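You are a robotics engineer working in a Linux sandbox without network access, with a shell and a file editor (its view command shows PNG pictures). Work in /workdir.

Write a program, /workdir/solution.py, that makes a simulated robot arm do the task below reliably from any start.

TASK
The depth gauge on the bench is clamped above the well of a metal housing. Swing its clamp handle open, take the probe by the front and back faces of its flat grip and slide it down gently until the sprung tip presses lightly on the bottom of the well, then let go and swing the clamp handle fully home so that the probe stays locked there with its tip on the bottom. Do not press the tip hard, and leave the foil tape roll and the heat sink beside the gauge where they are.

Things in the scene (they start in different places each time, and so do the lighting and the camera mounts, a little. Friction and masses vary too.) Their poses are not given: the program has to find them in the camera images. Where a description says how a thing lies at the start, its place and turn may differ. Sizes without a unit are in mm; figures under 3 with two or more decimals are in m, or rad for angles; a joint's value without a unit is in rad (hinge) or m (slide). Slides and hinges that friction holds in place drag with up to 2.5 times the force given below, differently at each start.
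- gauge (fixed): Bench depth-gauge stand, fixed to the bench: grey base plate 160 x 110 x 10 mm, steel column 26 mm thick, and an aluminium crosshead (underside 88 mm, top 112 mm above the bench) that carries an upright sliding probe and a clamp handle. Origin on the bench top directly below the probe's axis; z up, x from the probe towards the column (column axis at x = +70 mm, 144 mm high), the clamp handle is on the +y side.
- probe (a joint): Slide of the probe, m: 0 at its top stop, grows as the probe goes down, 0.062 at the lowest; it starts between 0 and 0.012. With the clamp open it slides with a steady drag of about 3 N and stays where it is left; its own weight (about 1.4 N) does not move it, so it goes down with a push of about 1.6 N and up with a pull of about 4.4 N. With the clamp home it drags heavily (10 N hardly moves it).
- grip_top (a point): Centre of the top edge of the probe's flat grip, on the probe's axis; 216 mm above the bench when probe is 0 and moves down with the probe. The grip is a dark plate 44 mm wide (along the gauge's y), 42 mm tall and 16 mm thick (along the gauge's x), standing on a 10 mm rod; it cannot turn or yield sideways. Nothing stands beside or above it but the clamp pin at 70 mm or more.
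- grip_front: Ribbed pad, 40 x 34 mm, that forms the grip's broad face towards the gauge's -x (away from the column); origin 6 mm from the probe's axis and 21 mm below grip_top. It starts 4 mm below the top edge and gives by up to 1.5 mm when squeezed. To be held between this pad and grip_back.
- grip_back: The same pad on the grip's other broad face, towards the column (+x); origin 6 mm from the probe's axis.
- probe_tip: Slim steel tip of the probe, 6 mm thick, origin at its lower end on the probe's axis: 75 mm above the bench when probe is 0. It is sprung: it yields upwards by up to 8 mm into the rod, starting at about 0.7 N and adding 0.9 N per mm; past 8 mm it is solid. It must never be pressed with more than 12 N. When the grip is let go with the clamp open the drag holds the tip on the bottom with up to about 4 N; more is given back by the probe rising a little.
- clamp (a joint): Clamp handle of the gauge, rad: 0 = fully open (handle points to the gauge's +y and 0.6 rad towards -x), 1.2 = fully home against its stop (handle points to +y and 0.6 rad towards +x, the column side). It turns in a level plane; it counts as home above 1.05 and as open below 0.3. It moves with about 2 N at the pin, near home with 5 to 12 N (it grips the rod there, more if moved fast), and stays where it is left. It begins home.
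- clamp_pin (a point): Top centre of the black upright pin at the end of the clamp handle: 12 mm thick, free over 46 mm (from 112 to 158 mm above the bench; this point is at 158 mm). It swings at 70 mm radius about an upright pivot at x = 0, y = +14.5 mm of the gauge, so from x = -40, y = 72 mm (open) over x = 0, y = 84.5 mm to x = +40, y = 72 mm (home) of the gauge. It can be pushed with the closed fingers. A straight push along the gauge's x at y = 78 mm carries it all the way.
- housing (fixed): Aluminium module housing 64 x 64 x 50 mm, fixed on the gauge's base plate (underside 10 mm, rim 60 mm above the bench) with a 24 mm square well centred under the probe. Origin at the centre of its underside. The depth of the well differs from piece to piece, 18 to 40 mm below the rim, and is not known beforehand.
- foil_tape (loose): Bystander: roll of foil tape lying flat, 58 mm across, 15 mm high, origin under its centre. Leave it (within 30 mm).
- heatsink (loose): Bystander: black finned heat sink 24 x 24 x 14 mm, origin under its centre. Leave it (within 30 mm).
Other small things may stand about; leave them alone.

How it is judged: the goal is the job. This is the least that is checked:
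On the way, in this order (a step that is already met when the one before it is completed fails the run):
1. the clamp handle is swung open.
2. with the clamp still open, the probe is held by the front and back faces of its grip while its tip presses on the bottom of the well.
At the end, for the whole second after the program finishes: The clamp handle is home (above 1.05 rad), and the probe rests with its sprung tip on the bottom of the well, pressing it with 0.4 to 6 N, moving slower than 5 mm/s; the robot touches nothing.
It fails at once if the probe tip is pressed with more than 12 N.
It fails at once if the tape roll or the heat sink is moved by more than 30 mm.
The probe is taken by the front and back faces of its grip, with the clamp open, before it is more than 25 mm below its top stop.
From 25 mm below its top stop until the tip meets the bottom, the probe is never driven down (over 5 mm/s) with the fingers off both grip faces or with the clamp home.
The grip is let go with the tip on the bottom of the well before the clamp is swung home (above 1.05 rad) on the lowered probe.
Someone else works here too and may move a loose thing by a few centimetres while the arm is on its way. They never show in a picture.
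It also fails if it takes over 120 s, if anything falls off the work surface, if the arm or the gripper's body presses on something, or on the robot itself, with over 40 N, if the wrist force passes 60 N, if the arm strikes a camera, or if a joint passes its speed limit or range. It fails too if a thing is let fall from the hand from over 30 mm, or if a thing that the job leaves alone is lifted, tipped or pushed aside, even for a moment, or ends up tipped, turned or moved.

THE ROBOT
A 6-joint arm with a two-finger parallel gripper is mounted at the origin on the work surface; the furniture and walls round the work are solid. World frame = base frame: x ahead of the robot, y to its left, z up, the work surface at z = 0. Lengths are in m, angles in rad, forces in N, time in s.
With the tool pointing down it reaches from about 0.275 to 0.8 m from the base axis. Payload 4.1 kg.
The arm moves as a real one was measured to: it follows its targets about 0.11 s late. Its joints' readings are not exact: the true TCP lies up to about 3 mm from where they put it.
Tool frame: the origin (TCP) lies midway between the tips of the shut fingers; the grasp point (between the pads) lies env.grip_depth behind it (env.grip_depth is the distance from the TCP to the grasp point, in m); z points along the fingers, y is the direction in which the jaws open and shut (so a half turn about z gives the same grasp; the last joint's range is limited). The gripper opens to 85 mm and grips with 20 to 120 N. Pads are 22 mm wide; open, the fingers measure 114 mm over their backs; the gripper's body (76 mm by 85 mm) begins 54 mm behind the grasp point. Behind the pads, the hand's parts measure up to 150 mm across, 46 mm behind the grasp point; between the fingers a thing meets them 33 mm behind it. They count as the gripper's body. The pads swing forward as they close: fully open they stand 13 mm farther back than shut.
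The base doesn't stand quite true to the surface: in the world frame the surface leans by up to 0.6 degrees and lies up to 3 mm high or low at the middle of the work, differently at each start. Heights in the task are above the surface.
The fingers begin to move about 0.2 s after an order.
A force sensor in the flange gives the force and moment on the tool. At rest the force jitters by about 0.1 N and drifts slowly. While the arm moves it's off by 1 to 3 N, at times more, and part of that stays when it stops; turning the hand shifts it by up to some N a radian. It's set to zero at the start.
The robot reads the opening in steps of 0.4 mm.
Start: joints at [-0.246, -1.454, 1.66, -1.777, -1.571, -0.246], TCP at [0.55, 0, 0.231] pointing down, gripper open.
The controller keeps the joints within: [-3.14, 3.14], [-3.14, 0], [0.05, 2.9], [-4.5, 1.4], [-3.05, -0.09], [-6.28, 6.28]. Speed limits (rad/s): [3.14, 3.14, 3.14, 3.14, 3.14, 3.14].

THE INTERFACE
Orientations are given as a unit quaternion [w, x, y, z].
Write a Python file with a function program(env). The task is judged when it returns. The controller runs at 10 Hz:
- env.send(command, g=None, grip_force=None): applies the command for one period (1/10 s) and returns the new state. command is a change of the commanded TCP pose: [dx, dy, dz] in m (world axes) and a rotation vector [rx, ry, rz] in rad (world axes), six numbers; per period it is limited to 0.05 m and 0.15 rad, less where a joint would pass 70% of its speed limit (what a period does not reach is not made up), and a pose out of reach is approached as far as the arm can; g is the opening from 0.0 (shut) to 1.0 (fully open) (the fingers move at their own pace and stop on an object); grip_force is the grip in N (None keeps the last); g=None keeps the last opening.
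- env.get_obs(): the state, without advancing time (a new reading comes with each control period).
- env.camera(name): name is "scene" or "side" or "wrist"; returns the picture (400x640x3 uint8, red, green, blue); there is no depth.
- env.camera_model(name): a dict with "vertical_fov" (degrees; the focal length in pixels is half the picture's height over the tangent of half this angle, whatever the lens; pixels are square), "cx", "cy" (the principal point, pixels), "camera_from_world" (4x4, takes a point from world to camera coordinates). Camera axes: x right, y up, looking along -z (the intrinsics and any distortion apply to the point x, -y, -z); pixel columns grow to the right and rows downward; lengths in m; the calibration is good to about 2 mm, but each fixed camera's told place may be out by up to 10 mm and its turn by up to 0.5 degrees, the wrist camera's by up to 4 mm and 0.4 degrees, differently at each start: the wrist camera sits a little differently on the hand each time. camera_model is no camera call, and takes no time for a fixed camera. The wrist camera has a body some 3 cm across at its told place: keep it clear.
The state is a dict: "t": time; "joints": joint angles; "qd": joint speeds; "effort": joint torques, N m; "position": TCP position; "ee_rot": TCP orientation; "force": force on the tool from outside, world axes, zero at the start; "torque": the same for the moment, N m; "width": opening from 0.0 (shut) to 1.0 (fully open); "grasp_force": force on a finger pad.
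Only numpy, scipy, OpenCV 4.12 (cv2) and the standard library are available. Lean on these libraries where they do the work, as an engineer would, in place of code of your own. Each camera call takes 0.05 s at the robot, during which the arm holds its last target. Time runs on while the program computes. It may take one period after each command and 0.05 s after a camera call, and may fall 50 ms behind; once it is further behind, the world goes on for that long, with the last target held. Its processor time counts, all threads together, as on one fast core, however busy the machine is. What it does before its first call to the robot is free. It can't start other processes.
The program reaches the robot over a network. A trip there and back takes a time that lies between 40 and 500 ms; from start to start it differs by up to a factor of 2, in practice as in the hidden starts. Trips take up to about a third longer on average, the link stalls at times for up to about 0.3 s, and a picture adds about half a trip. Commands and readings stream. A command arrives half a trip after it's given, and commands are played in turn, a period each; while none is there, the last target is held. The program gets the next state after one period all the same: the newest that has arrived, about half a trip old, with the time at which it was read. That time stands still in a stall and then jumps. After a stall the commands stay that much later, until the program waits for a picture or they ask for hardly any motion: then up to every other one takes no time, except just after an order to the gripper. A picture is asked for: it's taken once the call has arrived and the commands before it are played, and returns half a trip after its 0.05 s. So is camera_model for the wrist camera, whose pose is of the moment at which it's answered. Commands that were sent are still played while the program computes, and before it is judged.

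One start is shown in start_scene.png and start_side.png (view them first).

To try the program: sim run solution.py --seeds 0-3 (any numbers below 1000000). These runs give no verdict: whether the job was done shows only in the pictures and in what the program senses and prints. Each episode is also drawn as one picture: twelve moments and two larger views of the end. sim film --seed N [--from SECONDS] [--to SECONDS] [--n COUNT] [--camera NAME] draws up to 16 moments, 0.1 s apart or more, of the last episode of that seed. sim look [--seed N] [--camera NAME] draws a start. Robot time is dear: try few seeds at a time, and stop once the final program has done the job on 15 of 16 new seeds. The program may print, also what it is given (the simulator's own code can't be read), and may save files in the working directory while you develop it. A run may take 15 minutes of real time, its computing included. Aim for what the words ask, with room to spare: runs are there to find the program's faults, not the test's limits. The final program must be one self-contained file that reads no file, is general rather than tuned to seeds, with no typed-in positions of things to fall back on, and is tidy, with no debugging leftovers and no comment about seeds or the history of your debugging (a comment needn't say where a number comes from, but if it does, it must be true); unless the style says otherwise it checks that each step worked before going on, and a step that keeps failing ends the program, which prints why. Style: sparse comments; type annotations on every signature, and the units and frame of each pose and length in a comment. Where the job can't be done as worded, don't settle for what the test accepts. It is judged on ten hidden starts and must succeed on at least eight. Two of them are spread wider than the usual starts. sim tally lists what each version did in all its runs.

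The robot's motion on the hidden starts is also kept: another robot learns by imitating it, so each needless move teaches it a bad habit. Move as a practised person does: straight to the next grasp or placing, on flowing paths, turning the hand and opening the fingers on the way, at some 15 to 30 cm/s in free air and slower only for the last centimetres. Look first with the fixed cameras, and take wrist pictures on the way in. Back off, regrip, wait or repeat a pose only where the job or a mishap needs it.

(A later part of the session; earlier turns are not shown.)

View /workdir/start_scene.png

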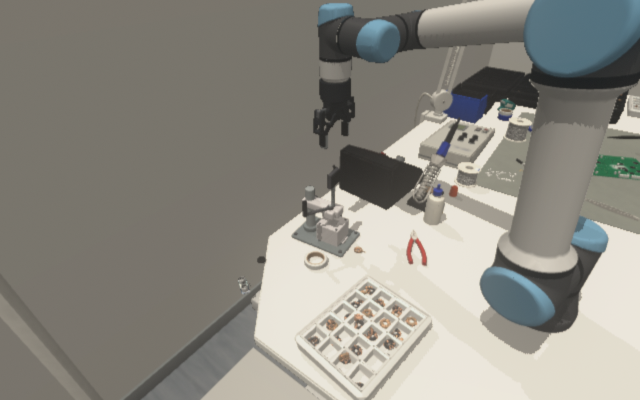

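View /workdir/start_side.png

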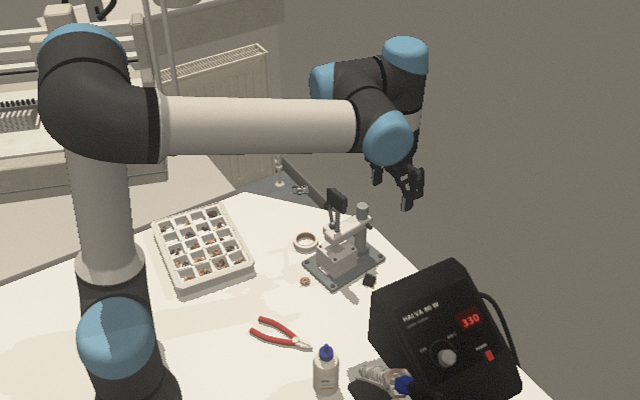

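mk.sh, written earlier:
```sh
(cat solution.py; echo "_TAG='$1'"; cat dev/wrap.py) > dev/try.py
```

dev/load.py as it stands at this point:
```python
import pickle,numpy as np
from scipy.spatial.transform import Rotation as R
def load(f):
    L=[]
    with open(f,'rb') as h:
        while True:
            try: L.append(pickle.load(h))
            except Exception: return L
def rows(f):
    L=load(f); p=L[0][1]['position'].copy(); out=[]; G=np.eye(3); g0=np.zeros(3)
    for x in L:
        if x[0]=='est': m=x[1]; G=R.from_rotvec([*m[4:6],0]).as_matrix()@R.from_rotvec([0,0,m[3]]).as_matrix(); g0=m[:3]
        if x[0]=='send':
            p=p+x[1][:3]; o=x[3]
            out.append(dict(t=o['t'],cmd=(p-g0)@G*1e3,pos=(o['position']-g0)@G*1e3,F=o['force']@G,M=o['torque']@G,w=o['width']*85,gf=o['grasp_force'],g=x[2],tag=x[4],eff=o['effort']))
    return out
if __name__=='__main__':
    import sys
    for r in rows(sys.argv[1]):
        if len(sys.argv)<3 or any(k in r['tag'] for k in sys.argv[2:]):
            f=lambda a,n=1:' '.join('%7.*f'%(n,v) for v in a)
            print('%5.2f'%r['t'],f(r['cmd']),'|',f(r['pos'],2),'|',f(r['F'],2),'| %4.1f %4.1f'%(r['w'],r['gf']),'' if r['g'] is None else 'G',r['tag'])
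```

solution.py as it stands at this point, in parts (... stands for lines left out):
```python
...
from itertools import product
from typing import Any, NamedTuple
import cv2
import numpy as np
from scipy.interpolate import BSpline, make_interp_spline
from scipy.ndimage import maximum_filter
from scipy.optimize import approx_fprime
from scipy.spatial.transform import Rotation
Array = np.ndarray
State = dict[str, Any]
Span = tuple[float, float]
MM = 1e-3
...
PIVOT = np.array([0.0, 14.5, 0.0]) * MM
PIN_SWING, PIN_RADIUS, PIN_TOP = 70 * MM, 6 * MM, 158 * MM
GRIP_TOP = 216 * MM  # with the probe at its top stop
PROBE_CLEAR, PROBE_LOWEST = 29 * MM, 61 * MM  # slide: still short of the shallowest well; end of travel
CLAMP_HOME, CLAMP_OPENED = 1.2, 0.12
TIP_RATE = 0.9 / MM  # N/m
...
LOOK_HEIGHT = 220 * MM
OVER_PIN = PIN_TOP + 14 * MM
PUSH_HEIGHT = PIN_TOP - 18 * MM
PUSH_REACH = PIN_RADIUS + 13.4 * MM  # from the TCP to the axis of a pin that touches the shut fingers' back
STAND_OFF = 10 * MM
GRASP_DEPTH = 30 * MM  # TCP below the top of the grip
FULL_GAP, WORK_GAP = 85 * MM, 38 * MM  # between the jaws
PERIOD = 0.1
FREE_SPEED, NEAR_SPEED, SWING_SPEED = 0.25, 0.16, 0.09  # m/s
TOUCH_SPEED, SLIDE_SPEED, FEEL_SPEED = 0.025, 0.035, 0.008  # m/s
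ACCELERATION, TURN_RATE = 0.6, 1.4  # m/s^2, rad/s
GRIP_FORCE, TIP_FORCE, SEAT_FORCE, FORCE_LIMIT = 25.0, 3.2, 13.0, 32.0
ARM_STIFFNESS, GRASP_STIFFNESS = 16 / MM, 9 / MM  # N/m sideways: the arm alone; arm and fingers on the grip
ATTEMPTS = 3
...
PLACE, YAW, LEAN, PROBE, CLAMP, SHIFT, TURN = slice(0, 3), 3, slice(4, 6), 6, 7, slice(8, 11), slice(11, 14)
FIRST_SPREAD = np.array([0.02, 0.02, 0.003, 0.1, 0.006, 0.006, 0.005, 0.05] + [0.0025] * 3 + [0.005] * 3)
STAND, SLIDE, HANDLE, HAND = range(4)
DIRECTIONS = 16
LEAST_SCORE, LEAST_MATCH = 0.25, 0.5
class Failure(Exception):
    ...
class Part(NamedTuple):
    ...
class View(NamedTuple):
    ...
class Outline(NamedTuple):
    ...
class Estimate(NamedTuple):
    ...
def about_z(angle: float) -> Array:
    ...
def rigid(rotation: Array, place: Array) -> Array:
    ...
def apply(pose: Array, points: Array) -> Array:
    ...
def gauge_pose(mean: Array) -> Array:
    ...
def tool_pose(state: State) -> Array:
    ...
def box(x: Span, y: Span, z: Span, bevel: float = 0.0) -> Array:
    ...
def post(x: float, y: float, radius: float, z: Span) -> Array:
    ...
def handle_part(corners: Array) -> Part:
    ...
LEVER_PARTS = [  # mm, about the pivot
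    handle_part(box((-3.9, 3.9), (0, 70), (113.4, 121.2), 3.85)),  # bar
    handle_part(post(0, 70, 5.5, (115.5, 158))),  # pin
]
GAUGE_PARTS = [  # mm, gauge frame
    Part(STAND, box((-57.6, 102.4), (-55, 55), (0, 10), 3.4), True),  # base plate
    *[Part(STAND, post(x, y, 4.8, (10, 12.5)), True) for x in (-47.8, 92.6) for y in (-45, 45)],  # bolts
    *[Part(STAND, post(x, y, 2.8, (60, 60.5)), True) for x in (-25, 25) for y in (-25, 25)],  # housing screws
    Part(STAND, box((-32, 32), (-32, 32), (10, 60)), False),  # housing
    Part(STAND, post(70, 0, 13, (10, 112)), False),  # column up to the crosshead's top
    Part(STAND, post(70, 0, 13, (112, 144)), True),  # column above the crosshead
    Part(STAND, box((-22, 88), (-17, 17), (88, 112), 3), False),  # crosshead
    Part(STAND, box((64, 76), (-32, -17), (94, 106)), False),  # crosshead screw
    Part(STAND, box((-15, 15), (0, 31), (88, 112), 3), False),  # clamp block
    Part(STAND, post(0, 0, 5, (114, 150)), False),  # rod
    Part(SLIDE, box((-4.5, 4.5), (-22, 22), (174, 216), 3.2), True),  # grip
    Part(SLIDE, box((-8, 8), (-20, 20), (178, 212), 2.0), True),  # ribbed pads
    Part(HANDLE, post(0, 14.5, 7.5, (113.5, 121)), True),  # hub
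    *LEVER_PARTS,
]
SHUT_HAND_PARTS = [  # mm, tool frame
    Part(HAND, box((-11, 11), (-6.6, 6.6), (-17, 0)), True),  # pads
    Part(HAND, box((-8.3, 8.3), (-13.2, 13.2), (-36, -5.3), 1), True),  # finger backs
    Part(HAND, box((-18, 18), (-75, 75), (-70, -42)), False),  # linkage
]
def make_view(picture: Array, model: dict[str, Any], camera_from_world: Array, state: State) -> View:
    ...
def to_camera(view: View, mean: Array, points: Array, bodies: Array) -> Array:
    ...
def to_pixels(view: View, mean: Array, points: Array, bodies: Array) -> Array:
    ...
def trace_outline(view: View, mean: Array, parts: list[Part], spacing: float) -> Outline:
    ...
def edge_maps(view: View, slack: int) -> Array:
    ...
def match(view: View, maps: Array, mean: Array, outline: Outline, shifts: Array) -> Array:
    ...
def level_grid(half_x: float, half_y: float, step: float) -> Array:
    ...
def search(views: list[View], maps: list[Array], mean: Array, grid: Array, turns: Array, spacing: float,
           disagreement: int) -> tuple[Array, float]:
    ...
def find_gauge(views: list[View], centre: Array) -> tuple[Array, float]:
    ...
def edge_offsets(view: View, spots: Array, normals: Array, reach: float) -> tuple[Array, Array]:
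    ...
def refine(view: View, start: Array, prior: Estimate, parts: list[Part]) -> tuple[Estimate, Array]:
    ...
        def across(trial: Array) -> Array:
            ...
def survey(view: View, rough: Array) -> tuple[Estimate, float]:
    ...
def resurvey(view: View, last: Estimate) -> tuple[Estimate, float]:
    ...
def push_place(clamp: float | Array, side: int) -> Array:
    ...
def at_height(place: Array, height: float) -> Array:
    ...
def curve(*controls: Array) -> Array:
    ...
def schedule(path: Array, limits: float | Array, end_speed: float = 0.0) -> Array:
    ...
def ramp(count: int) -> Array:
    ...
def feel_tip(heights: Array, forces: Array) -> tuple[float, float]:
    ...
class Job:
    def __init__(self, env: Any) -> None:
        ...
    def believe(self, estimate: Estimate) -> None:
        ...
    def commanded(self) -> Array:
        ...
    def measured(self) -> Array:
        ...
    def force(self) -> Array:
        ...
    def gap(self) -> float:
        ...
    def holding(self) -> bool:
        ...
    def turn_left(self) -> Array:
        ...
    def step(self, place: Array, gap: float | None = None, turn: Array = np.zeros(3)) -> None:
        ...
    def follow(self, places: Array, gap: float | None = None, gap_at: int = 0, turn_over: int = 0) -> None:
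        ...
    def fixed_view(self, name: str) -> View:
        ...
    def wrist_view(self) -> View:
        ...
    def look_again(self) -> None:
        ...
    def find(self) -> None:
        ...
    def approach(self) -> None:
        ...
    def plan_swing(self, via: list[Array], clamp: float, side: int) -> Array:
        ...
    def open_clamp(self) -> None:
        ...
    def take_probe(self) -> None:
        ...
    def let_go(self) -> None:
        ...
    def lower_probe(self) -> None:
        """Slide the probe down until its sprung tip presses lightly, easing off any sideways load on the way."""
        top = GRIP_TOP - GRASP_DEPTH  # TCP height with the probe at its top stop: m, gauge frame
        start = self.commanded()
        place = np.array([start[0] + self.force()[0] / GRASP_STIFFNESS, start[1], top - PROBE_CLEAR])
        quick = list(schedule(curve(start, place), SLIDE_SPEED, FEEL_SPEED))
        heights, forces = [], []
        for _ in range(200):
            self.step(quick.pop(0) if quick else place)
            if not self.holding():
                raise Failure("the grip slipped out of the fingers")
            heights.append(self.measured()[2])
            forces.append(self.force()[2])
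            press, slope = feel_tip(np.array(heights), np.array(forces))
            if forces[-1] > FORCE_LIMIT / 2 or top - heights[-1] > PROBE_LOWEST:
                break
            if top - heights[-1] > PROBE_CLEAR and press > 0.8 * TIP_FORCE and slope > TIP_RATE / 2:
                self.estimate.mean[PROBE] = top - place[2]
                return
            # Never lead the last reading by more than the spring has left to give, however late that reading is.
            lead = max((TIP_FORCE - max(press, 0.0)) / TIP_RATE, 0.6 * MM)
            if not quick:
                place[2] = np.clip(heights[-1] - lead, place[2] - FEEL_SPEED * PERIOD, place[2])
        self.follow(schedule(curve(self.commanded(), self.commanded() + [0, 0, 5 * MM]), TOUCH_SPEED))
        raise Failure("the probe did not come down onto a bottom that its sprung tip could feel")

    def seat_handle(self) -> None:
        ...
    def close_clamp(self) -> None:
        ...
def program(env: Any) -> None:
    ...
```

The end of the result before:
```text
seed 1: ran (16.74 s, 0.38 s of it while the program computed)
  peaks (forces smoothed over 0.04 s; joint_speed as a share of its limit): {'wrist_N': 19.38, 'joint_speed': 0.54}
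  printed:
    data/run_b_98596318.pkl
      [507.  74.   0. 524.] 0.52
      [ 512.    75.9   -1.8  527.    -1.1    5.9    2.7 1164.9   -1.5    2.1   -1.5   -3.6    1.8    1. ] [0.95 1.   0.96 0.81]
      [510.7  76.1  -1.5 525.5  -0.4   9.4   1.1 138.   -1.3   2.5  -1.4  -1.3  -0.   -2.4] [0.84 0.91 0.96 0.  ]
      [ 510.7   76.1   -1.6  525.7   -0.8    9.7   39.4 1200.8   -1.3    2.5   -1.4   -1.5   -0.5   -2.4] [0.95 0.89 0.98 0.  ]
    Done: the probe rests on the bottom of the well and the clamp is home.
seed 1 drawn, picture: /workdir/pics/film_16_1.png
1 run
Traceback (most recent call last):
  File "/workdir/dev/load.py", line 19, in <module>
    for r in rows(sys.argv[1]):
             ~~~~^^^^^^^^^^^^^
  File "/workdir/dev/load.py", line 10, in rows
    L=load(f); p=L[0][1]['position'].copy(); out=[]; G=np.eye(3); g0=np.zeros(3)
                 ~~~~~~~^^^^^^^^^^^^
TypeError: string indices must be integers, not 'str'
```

```bash
cd /workdir; sed -i "s/p=L\[0\]\[1\]\['position'\]/p=L[1][1]['position']/" dev/load.py; python3 dev/load.py data/run_b_98596318.pkl; python3 -c "
import sys; sys.path.insert(0,'dev')
from load import *
L=load('data/run_b_98596318.pkl'); p=L[1][1]['position'].copy()
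for x in L:
    if x[0]=='send': p+=x[1][:3]; t=x[3]['t']
    if x[0]=='obs': print(x[1]['t'],(x[1]['position']-p)*1e3,x[1]['qd'].round(3))
"
```

View /workdir/pics/film_16_1.png

```text
 1.11     2.7   -79.0   234.1 |    0.23  -85.58  231.30 |   -0.07    0.29    0.12 | 85.0  0.0 G approach/follow
 1.19     7.6   -65.9   238.7 |    0.23  -85.58  231.33 |   -0.19    0.02   -0.20 | 85.0  0.0  approach/follow
 1.31    14.9   -46.1   243.6 |    0.47  -84.79  231.50 |   -0.10   -0.43    0.35 | 85.0  0.0  approach/follow
 1.41    22.2   -26.4   246.0 |    2.50  -79.35  233.69 |   -0.01   -1.25   -0.65 | 85.0  0.0  approach/follow
 1.47    29.6    -6.7   245.8 |    4.80  -73.33  235.93 |    0.07   -0.92   -0.85 | 80.4  0.0  approach/follow
 1.61    36.9    13.1   243.2 |   13.65  -50.08  242.30 |   -0.59    1.23   -0.74 | 61.1  0.0  approach/follow
 1.71    44.3    32.8   238.0 |   20.91  -30.68  245.10 |   -1.76   -0.26   -0.24 | 46.5  0.0  approach/follow
 1.80    51.6    52.5   230.2 |   27.31  -13.54  245.76 |   -1.73    0.74    1.18 | 32.2  0.0  approach/follow
 1.90    56.5    65.7   223.7 |   33.91    4.27  244.19 |   -1.32   -0.21    1.05 | 16.1  0.0  approach/follow
 2.01    58.9    72.3   220.0 |   41.71   25.25  239.66 |   -2.10    0.08   -0.12 |  0.7  0.0  approach/follow
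 2.10    58.9    72.3   220.0 |   48.34   43.10  233.67 |   -2.03    1.49    0.16 |  0.0  0.0  approach/wrist_view
 2.20    58.9    72.3   220.0 |   54.04   58.87  226.85 |   -1.53    1.81   -0.96 |  0.0  0.0  approach/wrist_view
 2.30    58.9    72.3   220.0 |   57.54   68.50  222.08 |   -1.78    2.06   -0.32 |  0.0  0.0  approach/wrist_view
 2.86    53.6    73.4   219.2 |   52.66   73.41  221.95 |   -2.95    1.52   -0.38 |  0.0  0.0  open_clamp/follow
 2.96    56.2    73.4   211.1 |   52.66   73.43  221.92 |   -3.06    1.48    0.10 |  0.0  0.0  open_clamp/follow
 3.05    60.3    73.5   197.4 |   52.78   73.37  221.78 |   -3.01    1.23    0.33 |  0.0  0.0  open_clamp/follow
 3.16    64.9    73.6   178.1 |   53.64   73.37  219.41 |   -2.92    0.91    0.79 |  0.0  0.0  open_clamp/follow
 3.26    66.9    73.6   159.6 |   55.80   73.37  212.82 |   -2.62    1.29    0.89 |  0.0  0.0  open_clamp/follow
 3.36    65.2    73.6   146.9 |   59.47   73.39  200.89 |   -3.58    1.93    1.04 |  0.0  0.0  open_clamp/follow
 3.45    60.7    73.6   140.9 |   63.10   73.49  185.71 |   -2.55    1.70    0.39 |  0.0  0.0  open_clamp/follow
 3.56    57.6    73.6   140.0 |   65.93   73.49  167.94 |   -2.71    1.35   -0.41 |  0.0  0.0  open_clamp/follow
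 3.67    55.5    74.5   140.0 |   65.36   73.57  152.28 |   -2.48    1.79   -0.85 |  0.0  0.0  open_clamp/follow
 3.76    53.3    75.7   140.0 |   62.40   73.66  144.21 |   -2.34    1.51   -1.23 |  0.0  0.0  open_clamp/follow
 3.85    50.8    77.1   140.0 |   59.28   73.71  140.94 |   -2.33    1.43   -0.32 |  0.0  0.0  open_clamp/follow
 3.97    46.7    78.9   140.0 |   56.33   74.23  140.09 |   -2.35    1.23   -0.13 |  0.0  0.0  open_clamp/follow
 4.07    40.1    81.4   140.0 |   54.43   75.29  140.17 |    2.52    1.91   -0.37 | -0.0  2.2  open_clamp/follow
 4.16    31.6    83.4   140.0 |   52.31   76.65  140.18 |    3.29    3.28    0.15 | -0.0  2.7  open_clamp/follow
 4.27    22.9    84.4   140.0 |   48.60   78.67  140.22 |    5.05    6.11    0.81 | -0.0  3.5  open_clamp/follow
 4.34    14.1    84.3   140.0 |   44.68   80.57  140.28 |    6.08    9.83    1.37 | -0.0  4.2  open_clamp/follow
 4.47     5.5    83.1   140.0 |   35.18   83.14  140.20 |    3.24    6.57    0.18 | -0.0  2.7  open_clamp/follow
 4.56    -3.0    80.8   140.0 |   27.33   84.29  140.17 |    2.60    5.65    0.49 | -0.0  2.3  open_clamp/follow
 4.64   -10.4    77.9   140.0 |   19.97   84.61  140.14 |    1.96    4.65    0.52 | -0.0  2.0  open_clamp/follow
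 4.74   -12.9    76.6   140.0 |   11.22   84.00  140.13 |    1.79    4.39    0.23 | -0.0  1.8  open_clamp/follow
 4.87   -12.9    76.6   140.0 |    0.55   81.84  140.15 |    1.02    4.19    0.20 | -0.0  1.6  open_clamp/look_again/wrist_view
 4.97   -12.9    76.6   140.0 |   -7.01   79.26  140.09 |   -0.42    3.36    0.08 | -0.0  1.5  open_clamp/look_again/wrist_view
 5.06   -12.9    76.6   140.0 |  -11.00   77.57  140.11 |   -0.18    4.00    0.40 | -0.0  1.4  open_clamp/look_again/wrist_view
 5.62   -11.7    76.1   142.5 |  -12.17   76.32  139.68 |    0.64    4.00    1.23 | -0.0  1.4  take_probe/follow
 5.72    -9.5    75.8   151.1 |  -12.18   76.35  139.69 |    0.60    4.10    1.25 | -0.0  1.4  take_probe/follow
 5.84    -5.9    74.4   165.2 |  -12.17   76.35  139.93 |    0.76    2.88   -2.20 | -0.0  1.4 G take_probe/follow
 5.95    -2.3    70.3   178.9 |  -11.65   76.20  142.95 |   -3.25    1.98   -1.31 | -0.0  0.0  take_probe/follow
 6.03    -0.4    64.2   185.8 |  -10.06   75.87  149.20 |   -3.33    1.03   -0.50 |  0.0  0.0  take_probe/follow
 6.14    -0.0    56.0   186.7 |   -6.58   74.27  162.37 |   -2.71    1.98   -0.40 |  0.0  0.0  take_probe/follow
 6.25    -0.0    42.5   185.7 |   -2.82   70.31  176.25 |   -2.40    2.29    0.88 | 12.1  0.0  take_probe/follow
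 6.35    -0.0    26.6   185.1 |   -0.75   64.48  183.91 |   -3.14    1.79    0.11 | 26.8  0.0  take_probe/follow
 6.43    -0.0    12.0   184.9 |   -0.14   58.66  186.01 |   -1.93    2.61    0.40 | 37.5  0.0  take_probe/follow
 6.54    -0.0     3.1   184.9 |    0.12   48.02  186.06 |   -2.55    2.88   -0.09 | 37.9  0.0  take_probe/follow
 6.64    -0.0     0.0   184.9 |    0.13   33.77  185.47 |   -2.95    1.74    0.05 | 37.9  0.0  take_probe/follow
 6.73    -0.0     0.0   184.9 |    0.12   20.15  185.08 |   -3.43    0.52    0.44 | 37.9  0.0 G take_probe
 6.84    -0.0     0.0   184.9 |    0.02    7.83  184.87 |   -2.70    1.30   -0.96 | 37.9  0.0  take_probe
 6.94    -0.0     0.0   184.9 |   -0.02    2.03  184.84 |   -2.35    1.32    0.10 | 37.9  0.0  take_probe
 7.04    -0.0     0.0   184.9 |   -0.04    0.26  184.82 |   -2.45    1.41   -0.05 | 37.9  0.0  take_probe
 7.13    -0.0     0.0   184.9 |   -0.01    0.01  184.88 |   -2.68    1.52    0.15 | 32.2  0.0  take_probe
 7.25    -0.0     0.0   184.9 |   -0.18    0.00  184.86 |  -15.63    3.09    6.30 | 15.0  6.4  take_probe
 7.33    -0.0     0.0   184.9 |   -0.79   -0.02  184.70 |  -15.00    2.66    4.18 | 12.5 25.5  take_probe
 7.45    -0.1    -0.0   182.6 |   -0.82    0.01  184.67 |  -14.88    2.71    4.06 | 12.5 25.5  lower_probe
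 7.54    -0.3    -0.0   179.3 |   -0.80   -0.02  184.67 |  -15.07    2.77    4.03 | 12.5 25.5  lower_probe
 7.65    -0.4    -0.0   176.1 |   -0.78   -0.03  184.65 |  -15.76    3.22    6.09 | 12.5 25.7  lower_probe
 7.75    -0.6    -0.0   172.8 |   -0.79   -0.02  183.25 |  -15.30    2.82    6.72 | 12.5 25.7  lower_probe
 7.83    -0.7    -0.0   169.5 |   -0.87   -0.06  181.01 |  -14.12    3.40    6.31 | 12.5 25.7  lower_probe
 7.95    -0.9    -0.0   166.2 |   -0.93   -0.06  177.35 |  -11.98    2.53    6.41 | 12.5 25.7  lower_probe
 8.02    -1.1    -0.0   162.9 |   -0.94   -0.01  175.20 |  -11.21    2.97    6.58 | 12.5 25.7  lower_probe
 8.14    -1.2    -0.0   159.7 |   -1.01    0.01  171.17 |   -9.35    2.96    6.49 | 12.5 25.7  lower_probe
 8.24    -1.3    -0.0   157.0 |   -1.07   -0.06  167.96 |   -8.52    3.21    5.95 | 12.5 25.7  lower_probe
 8.34    -1.3    -0.0   157.0 |   -1.12   -0.03  164.68 |   -6.96    2.20    6.09 | 12.5 25.7  lower_probe
 8.44    -1.3    -0.0   157.0 |   -1.21   -0.04  161.48 |   -5.75    2.95    5.74 | 12.5 25.8  lower_probe
 8.53    -1.3    -0.0   157.0 |   -1.20   -0.06  158.93 |   -4.59    2.64    5.78 | 12.5 25.8  lower_probe
 8.65    -1.3    -0.0   156.2 |   -1.25   -0.00  157.49 |   -4.06    2.61    5.72 | 12.5 25.8  lower_probe
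 8.72    -1.3    -0.0   155.4 |   -1.22   -0.03  157.41 |   -4.04    2.67    5.88 | 12.5 25.8  lower_probe
 8.84    -1.3    -0.0   154.6 |   -1.21   -0.01  157.33 |   -4.31    2.70    6.22 | 12.5 25.8  lower_probe
 8.94    -1.3    -0.0   153.8 |   -1.18   -0.02  156.90 |   -4.63    2.70    6.05 | 12.5 25.8  lower_probe
 9.05    -1.3    -0.0   153.5 |   -1.23   -0.04  156.06 |   -4.08    2.53    5.82 | 12.5 25.8  lower_probe
 9.14    -1.3    -0.0   152.7 |   -1.25    0.01  155.30 |   -4.09    2.51    6.16 | 12.5 25.8  lower_probe
 9.25    -1.3    -0.0   151.9 |   -1.21   -0.02  154.51 |   -3.73    2.50    5.98 | 12.5 25.8  lower_probe
 9.35    -1.3    -0.0   151.1 |   -1.20   -0.06  154.03 |   -4.28    2.64    6.05 | 12.5 25.8  lower_probe
 9.44    -1.3    -0.0   150.6 |   -1.21   -0.04  153.45 |   -4.40    2.69    5.98 | 12.5 25.8  lower_probe
 9.54    -1.3    -0.0   150.1 |   -1.23   -0.03  152.65 |   -3.96    2.70    5.93 | 12.5 25.8  lower_probe
 9.64    -1.3    -0.0   149.3 |   -1.24   -0.00  151.84 |   -4.03    2.44    6.01 | 12.5 25.8  lower_probe
 9.75    -1.3    -0.0   148.5 |   -1.22   -0.03  151.20 |   -4.03    2.63    6.47 | 12.5 25.8  lower_probe
 9.84    -1.3    -0.0   148.2 |   -1.22   -0.03  150.69 |   -4.30    2.70    6.34 | 12.5 25.8  lower_probe
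 9.94    -1.3    -0.0   147.7 |   -1.20   -0.06  150.05 |   -4.95    3.13    7.16 | 12.5 25.9  lower_probe
10.05    -1.3    -0.0   147.7 |   -1.18   -0.04  149.27 |   -4.75    3.11    8.08 | 12.5 26.0  lower_probe
10.13    -1.3    -0.0   147.7 |   -1.19   -0.05  148.90 |   -5.19    3.07    8.38 | 12.5 26.0  lower_probe
10.24    -1.3    -0.0   147.7 |   -1.18   -0.06  148.49 |   -5.05    2.99    8.63 | 12.5 26.0  lower_probe
10.35    -1.3    -0.0   147.7 |   -1.19   -0.06  148.30 |   -5.48    3.04    8.80 | 12.5 26.1 G let_go
10.45    -1.3    -0.0   147.7 |   -1.18   -0.07  148.26 |   -5.08    3.22    8.80 | 12.5 26.1  let_go
10.54    -1.3    -0.0   147.7 |   -1.20   -0.05  148.26 |   -5.33    3.03    8.79 | 12.5 26.1  let_go
10.64    -1.3    -0.0   147.7 |   -1.22   -0.06  148.25 |   -5.29    2.90    8.79 | 12.5 26.1  let_go
10.74    -1.3    -0.0   147.7 |   -1.25   -0.02  148.06 |   -2.55    0.98    0.32 | 19.3  0.0  let_go
10.84    -1.2     2.0   150.1 |   -1.37    0.03  147.74 |   -2.67    1.02    0.44 | 34.3  0.0  close_clamp/follow
10.95    -0.9     8.0   156.6 |   -1.35    0.02  147.74 |   -2.47    1.18    0.53 | 37.9  0.0  close_clamp/follow
11.05    -0.3    19.3   166.2 |   -1.39    0.20  147.80 |   -2.60    1.13    0.20 | 37.9  0.0  close_clamp/follow
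11.15    -0.0    32.2   171.7 |   -1.31    1.60  149.48 |   -2.68    0.36   -0.94 | 37.9  0.0 G close_clamp/follow
11.23    -1.4    42.7   172.2 |   -1.09    5.26  153.35 |   -2.97    0.44   -0.55 | 37.9  0.0  close_clamp/follow
11.35    -9.4    52.8   173.2 |   -0.45   15.45  162.50 |   -2.02    0.94   -0.23 | 37.9  0.0  close_clamp/follow
11.43   -25.4    62.4   175.3 |   -0.11   25.33  168.25 |   -3.30    1.11   -0.20 | 37.9  0.0  close_clamp/follow
11.55   -42.5    69.6   176.6 |   -1.25   38.60  171.68 |   -1.87    1.00    0.46 | 29.7  0.0  close_clamp/follow
11.64   -53.8    74.3   173.6 |   -6.51   48.08  172.76 |   -1.61    0.66   -0.10 | 16.1  0.0  close_clamp/follow
11.74   -59.4    76.7   167.0 |  -18.77   57.85  174.48 |   -1.76    0.90    0.25 |  1.4  0.0  close_clamp/follow
11.83   -60.5    77.2   155.9 |  -33.29   65.38  175.93 |   -2.96    1.23    1.36 |  0.0  0.0  close_clamp/follow
11.95   -57.9    77.2   144.6 |  -48.71   72.16  174.47 |   -3.13    1.23    1.00 |  0.0  0.0  close_clamp/follow
12.03   -53.3    77.2   140.4 |  -55.50   75.01  170.33 |   -2.94    0.97    1.06 |  0.0  0.0  close_clamp/follow
12.14   -50.6    77.2   140.0 |  -59.25   76.65  160.72 |   -3.03    1.77    0.22 |  0.0  0.0  close_clamp/follow
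12.24   -45.7    79.4   140.0 |  -58.57   77.07  150.06 |   -3.13    1.50    0.10 |  0.0  0.0  close_clamp/follow
12.34   -37.2    82.2   140.0 |  -55.33   77.16  143.05 |   -2.64    0.82   -0.62 |  0.0  0.0  close_clamp/follow
12.45   -28.4    83.9   140.0 |  -51.69   77.30  140.47 |   -3.23    1.04    0.43 |  0.0  0.0  close_clamp/follow
12.54   -19.4    84.5   140.0 |  -47.95   78.78  140.00 |   -9.74    5.37    4.77 | -0.0  3.1  close_clamp/follow
12.64   -10.5    83.9   140.0 |  -41.17   81.34  139.88 |   -9.23    6.75    2.83 | -0.0  3.0  close_clamp/follow
12.75    -1.7    82.2   140.0 |  -32.05   83.58  139.80 |   -8.87    5.90    0.93 | -0.0  2.5  close_clamp/follow
12.85     6.1    79.7   140.0 |  -23.20   84.54  139.80 |   -6.73    5.44    0.05 | -0.0  2.1  close_clamp/follow
12.94    10.9    77.6   140.0 |  -15.00   84.39  139.78 |   -6.27    4.93    0.20 | -0.0  1.8  close_clamp/follow
13.03    13.9    76.1   140.0 |   -6.87   83.35  139.78 |   -6.44    4.65    0.38 | -0.0  1.7  close_clamp/follow
13.14    16.1    74.8   140.0 |    1.99   81.13  139.79 |   -5.61    4.58    0.44 | -0.0  1.6  close_clamp/follow
13.24    18.2    73.5   140.0 |    8.11   78.85  139.80 |   -5.21    3.89    0.17 | -0.0  1.5  close_clamp/follow
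13.34    20.3    72.1   140.0 |   12.03   77.11  139.74 |   -5.45    3.82    0.11 | -0.0  1.5  close_clamp/follow
13.43    21.6    71.3   140.0 |   14.52   75.82  139.82 |   -5.80    4.14    0.45 | -0.0  1.4  close_clamp/follow
13.54    21.6    71.3   140.0 |   16.98   74.37  139.83 |   -5.75    4.05    0.34 | -0.0  1.4  close_clamp/seat_handle
13.65    21.6    71.3   140.0 |   19.24   72.96  139.82 |   -5.41    3.76   -0.08 | -0.0  1.4  close_clamp/seat_handle
13.74    21.6    71.3   140.0 |   20.30   72.37  139.64 |  -13.72    9.81    4.30 | -0.0  5.6  close_clamp/seat_handle
13.84    21.6    71.3   140.0 |   20.49   72.29  139.47 |  -17.52   11.82    5.65 | -0.0  7.5  close_clamp/seat_handle
13.95    19.4    71.3   140.7 |   20.56   72.30  139.53 |  -18.07   11.98    5.96 | -0.0  7.7  close_clamp/follow
14.05    15.8    71.3   146.2 |   20.57   72.29  139.53 |  -17.84   12.09    5.74 | -0.0  7.7  close_clamp/follow
14.14    13.4    71.3   157.1 |   20.49   72.27  139.56 |  -17.23   12.01    5.57 | -0.0  7.3  close_clamp/follow
14.24    12.0    71.3   171.7 |   19.58   72.03  140.13 |   -4.47    3.14   -2.01 | -0.0  1.0  close_clamp/follow
14.34    11.6    71.3   183.0 |   17.28   71.36  144.08 |   -3.04    1.52   -0.69 |  0.0  0.0  close_clamp/follow
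14.43    11.6    71.3   189.7 |   14.73   71.34  151.62 |   -2.70    1.67   -1.44 |  0.0  0.0  close_clamp/follow
14.55    11.6    71.3   192.0 |   12.72   71.25  166.21 |   -2.91    1.73   -0.32 |  0.0  0.0  close_clamp/follow
14.65    11.6    71.3   192.0 |   12.03   71.21  178.28 |   -2.97    0.97    0.42 |  0.0  0.0  close_clamp/look_again/wrist_view
14.75    11.6    71.3   192.0 |   11.77   71.18  186.67 |   -2.66    0.98   -0.04 |  0.0  0.0  close_clamp/look_again/wrist_view
14.83    11.6    71.3   192.0 |   11.70   71.23  190.35 |   -2.53    1.48    0.11 |  0.0  0.0  close_clamp/look_again/wrist_view
0.1167 [0. 0. 0.] [-0.     0.002 -0.    -0.    -0.002 -0.001]
2.6917 [ 0.01334151 -0.02051195 -0.00995368] [-0.001  0.002  0.     0.001 -0.002  0.001]
5.45 [0.10595159 0.3121751  0.10941776] [-0.001 -0.001 -0.001  0.001 -0.    -0.   ]
15.2583 [-0.02413324  0.013444   -0.03129029] [-0.002 -0.001  0.001  0.    -0.001  0.002]
```

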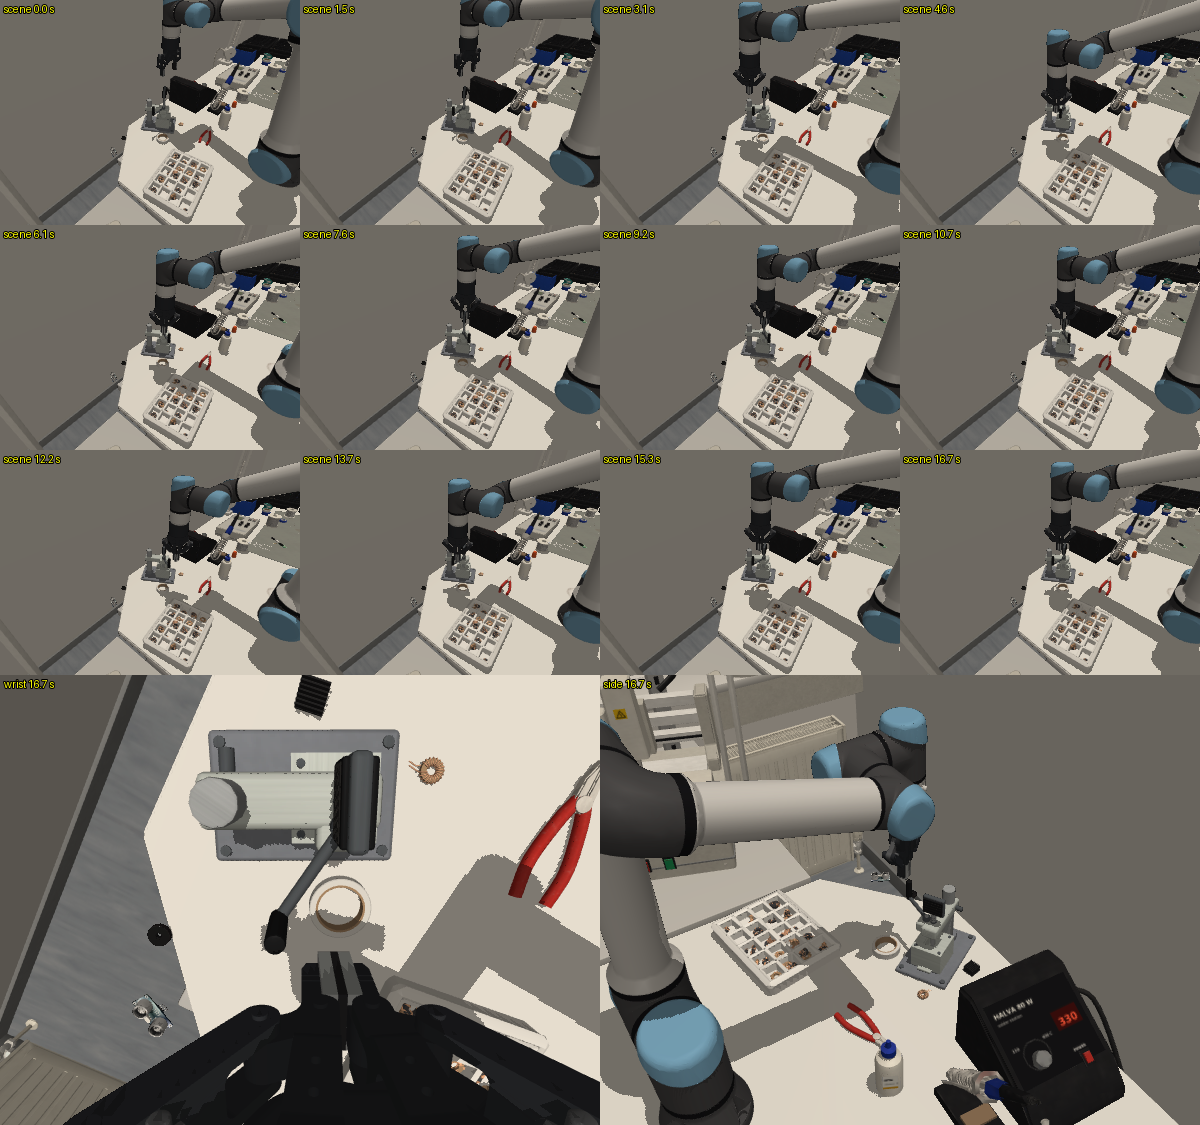

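```bash
cd /workdir; python3 - <<'E'
s=open('solution.py').read()
s=s.replace("""            if not quick:
                place[2] = np.clip(heights[-1] - lead, place[2] - FEEL_SPEED * PERIOD, place[2])
""","""            if not quick:
                goal = min(heights[-1], top - PROBE_CLEAR) - lead
                place[2] = np.clip(goal, place[2] - FEEL_SPEED * PERIOD, place[2])
""")
open('solution.py','w').write(s)
E
cat > dev/summ.py <<'E'
import sys,glob,os; sys.path.insert(0,'dev')
from load import *
import cv2
F=sorted(sum([glob.glob(f'data/run_{t}_*.pkl') for t in sys.argv[1:]],[]),key=os.path.getmtime)
W,H=400,240; im=np.full((H*((len(F)+3)//4),W*4,3),255,np.uint8)
for k,f in enumerate(F):
    r=rows(f); E=[x[1] for x in load(f) if x[0]=='est']
    g=lambda tag:[x for x in r if x['tag'].startswith(tag)]
    tp,lo,lg=g('take_probe'),g('lower_probe'),g('let_go')
    if not lg: print(f,'incomplete'); continue
    free=np.median([x['F'] for x in tp if x['w']>30],0)
    z=np.array([x['pos'][2] for x in lo+lg if x['gf']>20]); fz=np.array([x['F'][2] for x in lo+lg if x['gf']>20])-free[2]
    ze=z.min(); base=np.median(fz[(z>ze+4.5)&(z<ze+14)]); sel=z<z[0]-2
    zs=np.arange(ze,ze+8,.05); 
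    def fit(c):
        m=sel&(z<ze+12); e=fz[m]-np.where(z[m]<c,.7+.9*(c-z[m]),0); return np.var(e)
    zc=zs[np.argmin([fit(c) for c in zs])]
    cl=g('close_clamp'); op=g('open_clamp'); fx=np.array([x['F'][0]-free[0] for x in cl]); i=fx.argmin()
    stop=cl[i]['pos'][0]+fx[i]/14+.25
    ent=next(x for x in tp if x['pos'][1]<40)
    print(f[9:22].ljust(13),'T%.1f'%r[-1]['t'],'graspFx %5.1f Fy %4.1f'%tuple(lo[0]['F'][:2]-free[:2]),'endFx %4.1f'%(lo[-1]['F'][0]-free[0]),'drag %.1f'%base,'noise %.2f'%np.std(fz[sel&(z>zc+.3)]),
      'press %.1f'%(fz[-2:].mean()-base),'squash %.1f'%(zc-ze),'contact@%.1f'%(186-zc),'seat %.0f stop %.1f'%(-fx[i],stop),'openF %.0f'%max(np.linalg.norm(x['F']-free) for x in op),'gap@40 %.0f'%ent['w'],
      'p0 %.1f/%.1f'%(E[1][6]*1e3,E[2][6]*1e3),'open %.2f home %.3f'%(E[2][7],E[-1][7]),'dprobe %.1f'%(E[-1][6]*1e3-(186-lg[0]['cmd'][2])),'rough %.0f'%np.linalg.norm((E[1]-E[0])[:2]*1e3),'lag %.2f'%max(np.diff([x['t'] for x in lo])))
    ox,oy=(k%4)*W,(k//4)*H
    for v in range(0,13,2): cv2.line(im,(ox,oy+H-10-v*17),(ox+W-10,oy+H-10-v*17),(220,220,220))
    for a,b in zip(z,fz): cv2.circle(im,(int(ox+(186-a)*6.3),int(oy+H-10-b*17)),2,(200,0,0),-1)
    cv2.putText(im,f[9:22],(ox+5,oy+15),0,.45,(0,0,0))
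cv2.imwrite('m.png',im)
E
sh dev/mk.sh c; sim run dev/try.py --seeds 2-6; python3 dev/summ.py b c
```

View /workdir/m.png

```text
seed 2: ran (17.38 s, 0.36 s of it while the program computed)
  peaks (forces smoothed over 0.04 s; joint_speed as a share of its limit): {'wrist_N': 16.01, 'joint_speed': 0.53}
  printed:
    data/run_c_101608176.pkl
      [483.  96.   0.  52.] 0.45
      [ 486.7   80.8   -2.9   52.5    1.6    1.4    4.3 1159.1    1.7    3.4   -0.5   -4.2    0.9    0.3] [0.94 1.   0.99 0.95]
      [486.7  81.7  -3.   49.6   4.1   1.2   3.1 122.1   1.3   3.8  -0.6  -2.    2.9  -2.3] [0.83 0.85 1.   0.  ]
      [ 486.7   81.7   -3.2   49.5    4.4    1.4   44.8 1199.1    1.3    3.9   -0.6   -1.6    2.8   -2.3] [0.91 0.97 0.99 0.  ]
    Done: the probe rests on the bottom of the well and the clamp is home.
seed 3: ran (18.17 s, 0.28 s of it while the program computed)
  peaks (forces smoothed over 0.04 s; joint_speed as a share of its limit): {'wrist_N': 19.39, 'joint_speed': 0.46}
  printed:
    data/run_c_96168985.pkl
      [440.  20.   0. 157.] 0.52
      [ 443.9   16.9   -3.3  173.3    1.5   -5.9    3.4 1146.1    2.1    1.4   -1.2   -2.4   -3.9   -1.6] [0.97 1.   0.99 0.94]
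      [443.7  17.6  -3.4 171.    3.5  -5.8   2.  132.6   1.9   1.8  -1.3  -0.4  -2.9  -4.1] [0.88 0.91 1.   0.  ]
      [ 443.7   17.6   -3.3  171.     3.4   -5.7   47.9 1198.8    2.     1.8   -1.3   -0.4   -3.1   -4.2] [0.95 0.93 0.99 0.  ]
    Done: the probe rests on the bottom of the well and the clamp is home.
seed 4: ran (16.86 s, 0.25 s of it while the program computed)
  peaks (forces smoothed over 0.04 s; joint_speed as a share of its limit): {'wrist_N': 14.46, 'joint_speed': 0.52}
  printed:
    data/run_c_102683748.pkl
      [ 503.  137.    0. -209.] 0.55
      [ 509.3  136.3   -1.7 -224.6   -0.2    3.5    3.8 1164.3    0.7   -0.7   -1.     0.     1.8    0.2] [0.99 0.99 1.   0.91]
      [ 508.6  137.3   -1.  -226.5    3.1    6.5    2.6  126.     1.    -0.3   -1.1    2.3   -0.4   -3.1] [0.85 0.95 1.   0.  ]
      [ 508.6  137.4   -1.2 -226.5    2.9    7.1   36.5 1199.4    1.1   -0.4   -1.1    2.    -0.9   -3.1] [0.97 0.96 1.   0.  ]
    Done: the probe rests on the bottom of the well and the clamp is home.
seed 5: ran (20.41 s, 0.33 s of it while the program computed)
  peaks (forces smoothed over 0.04 s; joint_speed as a share of its limit): {'wrist_N': 14.65, 'joint_speed': 0.47}
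  printed:
    data/run_c_92350916.pkl
      [ 480.   77.    0. -419.] 0.57
      [ 481.8   69.    -3.3 -412.6    5.6    0.3    4.5 1183.7    2.    -2.3   -0.1   -2.8    2.     0.1] [0.9  1.   0.99 0.97]
      [ 481.9   69.9   -3.4 -414.5    8.3    0.6    1.9  128.9    1.7   -1.8   -0.    -0.3    3.1   -2.9] [0.93 0.95 0.98 0.  ]
      [ 481.9   69.9   -3.3 -414.5    8.3    1.1   42.5 1201.5    1.8   -1.8   -0.    -0.5    2.7   -2.9] [0.94 0.96 1.   0.  ]
    Done: the probe rests on the bottom of the well and the clamp is home.
seed 6: ran (17.33 s, 0.42 s of it while the program computed)
  peaks (forces smoothed over 0.04 s; joint_speed as a share of its limit): {'wrist_N': 16.2, 'joint_speed': 0.56}
  printed:
    data/run_c_106551112.pkl
      [493.  87.   0. 314.] 0.56
      [ 487.9   77.5    0.8  320.8    1.     3.4   16.9 1182.8    2.1    1.8   -3.6   -3.1    2.9    0.3] [0.95 0.66 0.99 0.92]
      [486.6  78.2   1.3 317.1   1.7   8.9   8.9 128.7   2.1   2.2  -3.7  -0.7   1.8  -4.4] [0.89 0.76 0.88 0.  ]
    Stopped: the probe did not come down onto a bottom that its sprung tip could feel.
seed 2 drawn, picture: /workdir/pics/film_21_2.png
seed 3 drawn, picture: /workdir/pics/film_21_3.png
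seed 4 drawn, picture: /workdir/pics/film_21_4.png
seed 5 drawn, picture: /workdir/pics/film_21_5.png
seed 6 drawn, picture: /workdir/pics/film_21_6.png
5 run
b_98596318.pk T14.8 graspFx -12.3 Fy  1.2 endFx -2.4 drag 5.9 noise 0.25 press 2.8 squash 2.4 contact@35.4 seat 15 stop 19.7 openF 12 gap@40 38 p0 2.7/1.1 open 0.14 home 1.201 dprobe 1.2 rough 5 lag 0.12
c_101608176.p T15.5 graspFx  -7.9 Fy -0.3 endFx -1.5 drag 3.7 noise 0.27 press 3.5 squash 3.1 contact@40.4 seat 14 stop 19.8 openF 8 gap@40 38 p0 4.3/3.1 open 0.12 home 1.199 dprobe 0.9 rough 16 lag 0.19
c_96168985.pk T16.2 graspFx -12.1 Fy -0.3 endFx -1.5 drag 3.9 noise 0.20 press 3.0 squash 2.7 contact@43.3 seat 16 stop 19.6 openF 11 gap@40 38 p0 3.4/2.0 open 0.13 home 1.199 dprobe 1.5 rough 5 lag 0.17
c_102683748.p T15.2 graspFx  -7.0 Fy -1.2 endFx -2.0 drag 5.6 noise 0.18 press 3.6 squash 3.0 contact@32.1 seat 13 stop 20.1 openF 12 gap@40 38 p0 3.8/2.6 open 0.13 home 1.199 dprobe 0.8 rough 6 lag 0.11
c_92350916.pk T18.4 graspFx  -3.6 Fy -0.7 endFx -1.9 drag 2.2 noise 0.28 press 3.9 squash 3.2 contact@37.3 seat 13 stop 19.8 openF 10 gap@40 38 p0 4.5/1.9 open 0.13 home 1.202 dprobe 1.7 rough 8 lag 0.12
data/run_c_106551112.pkl incomplete
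```

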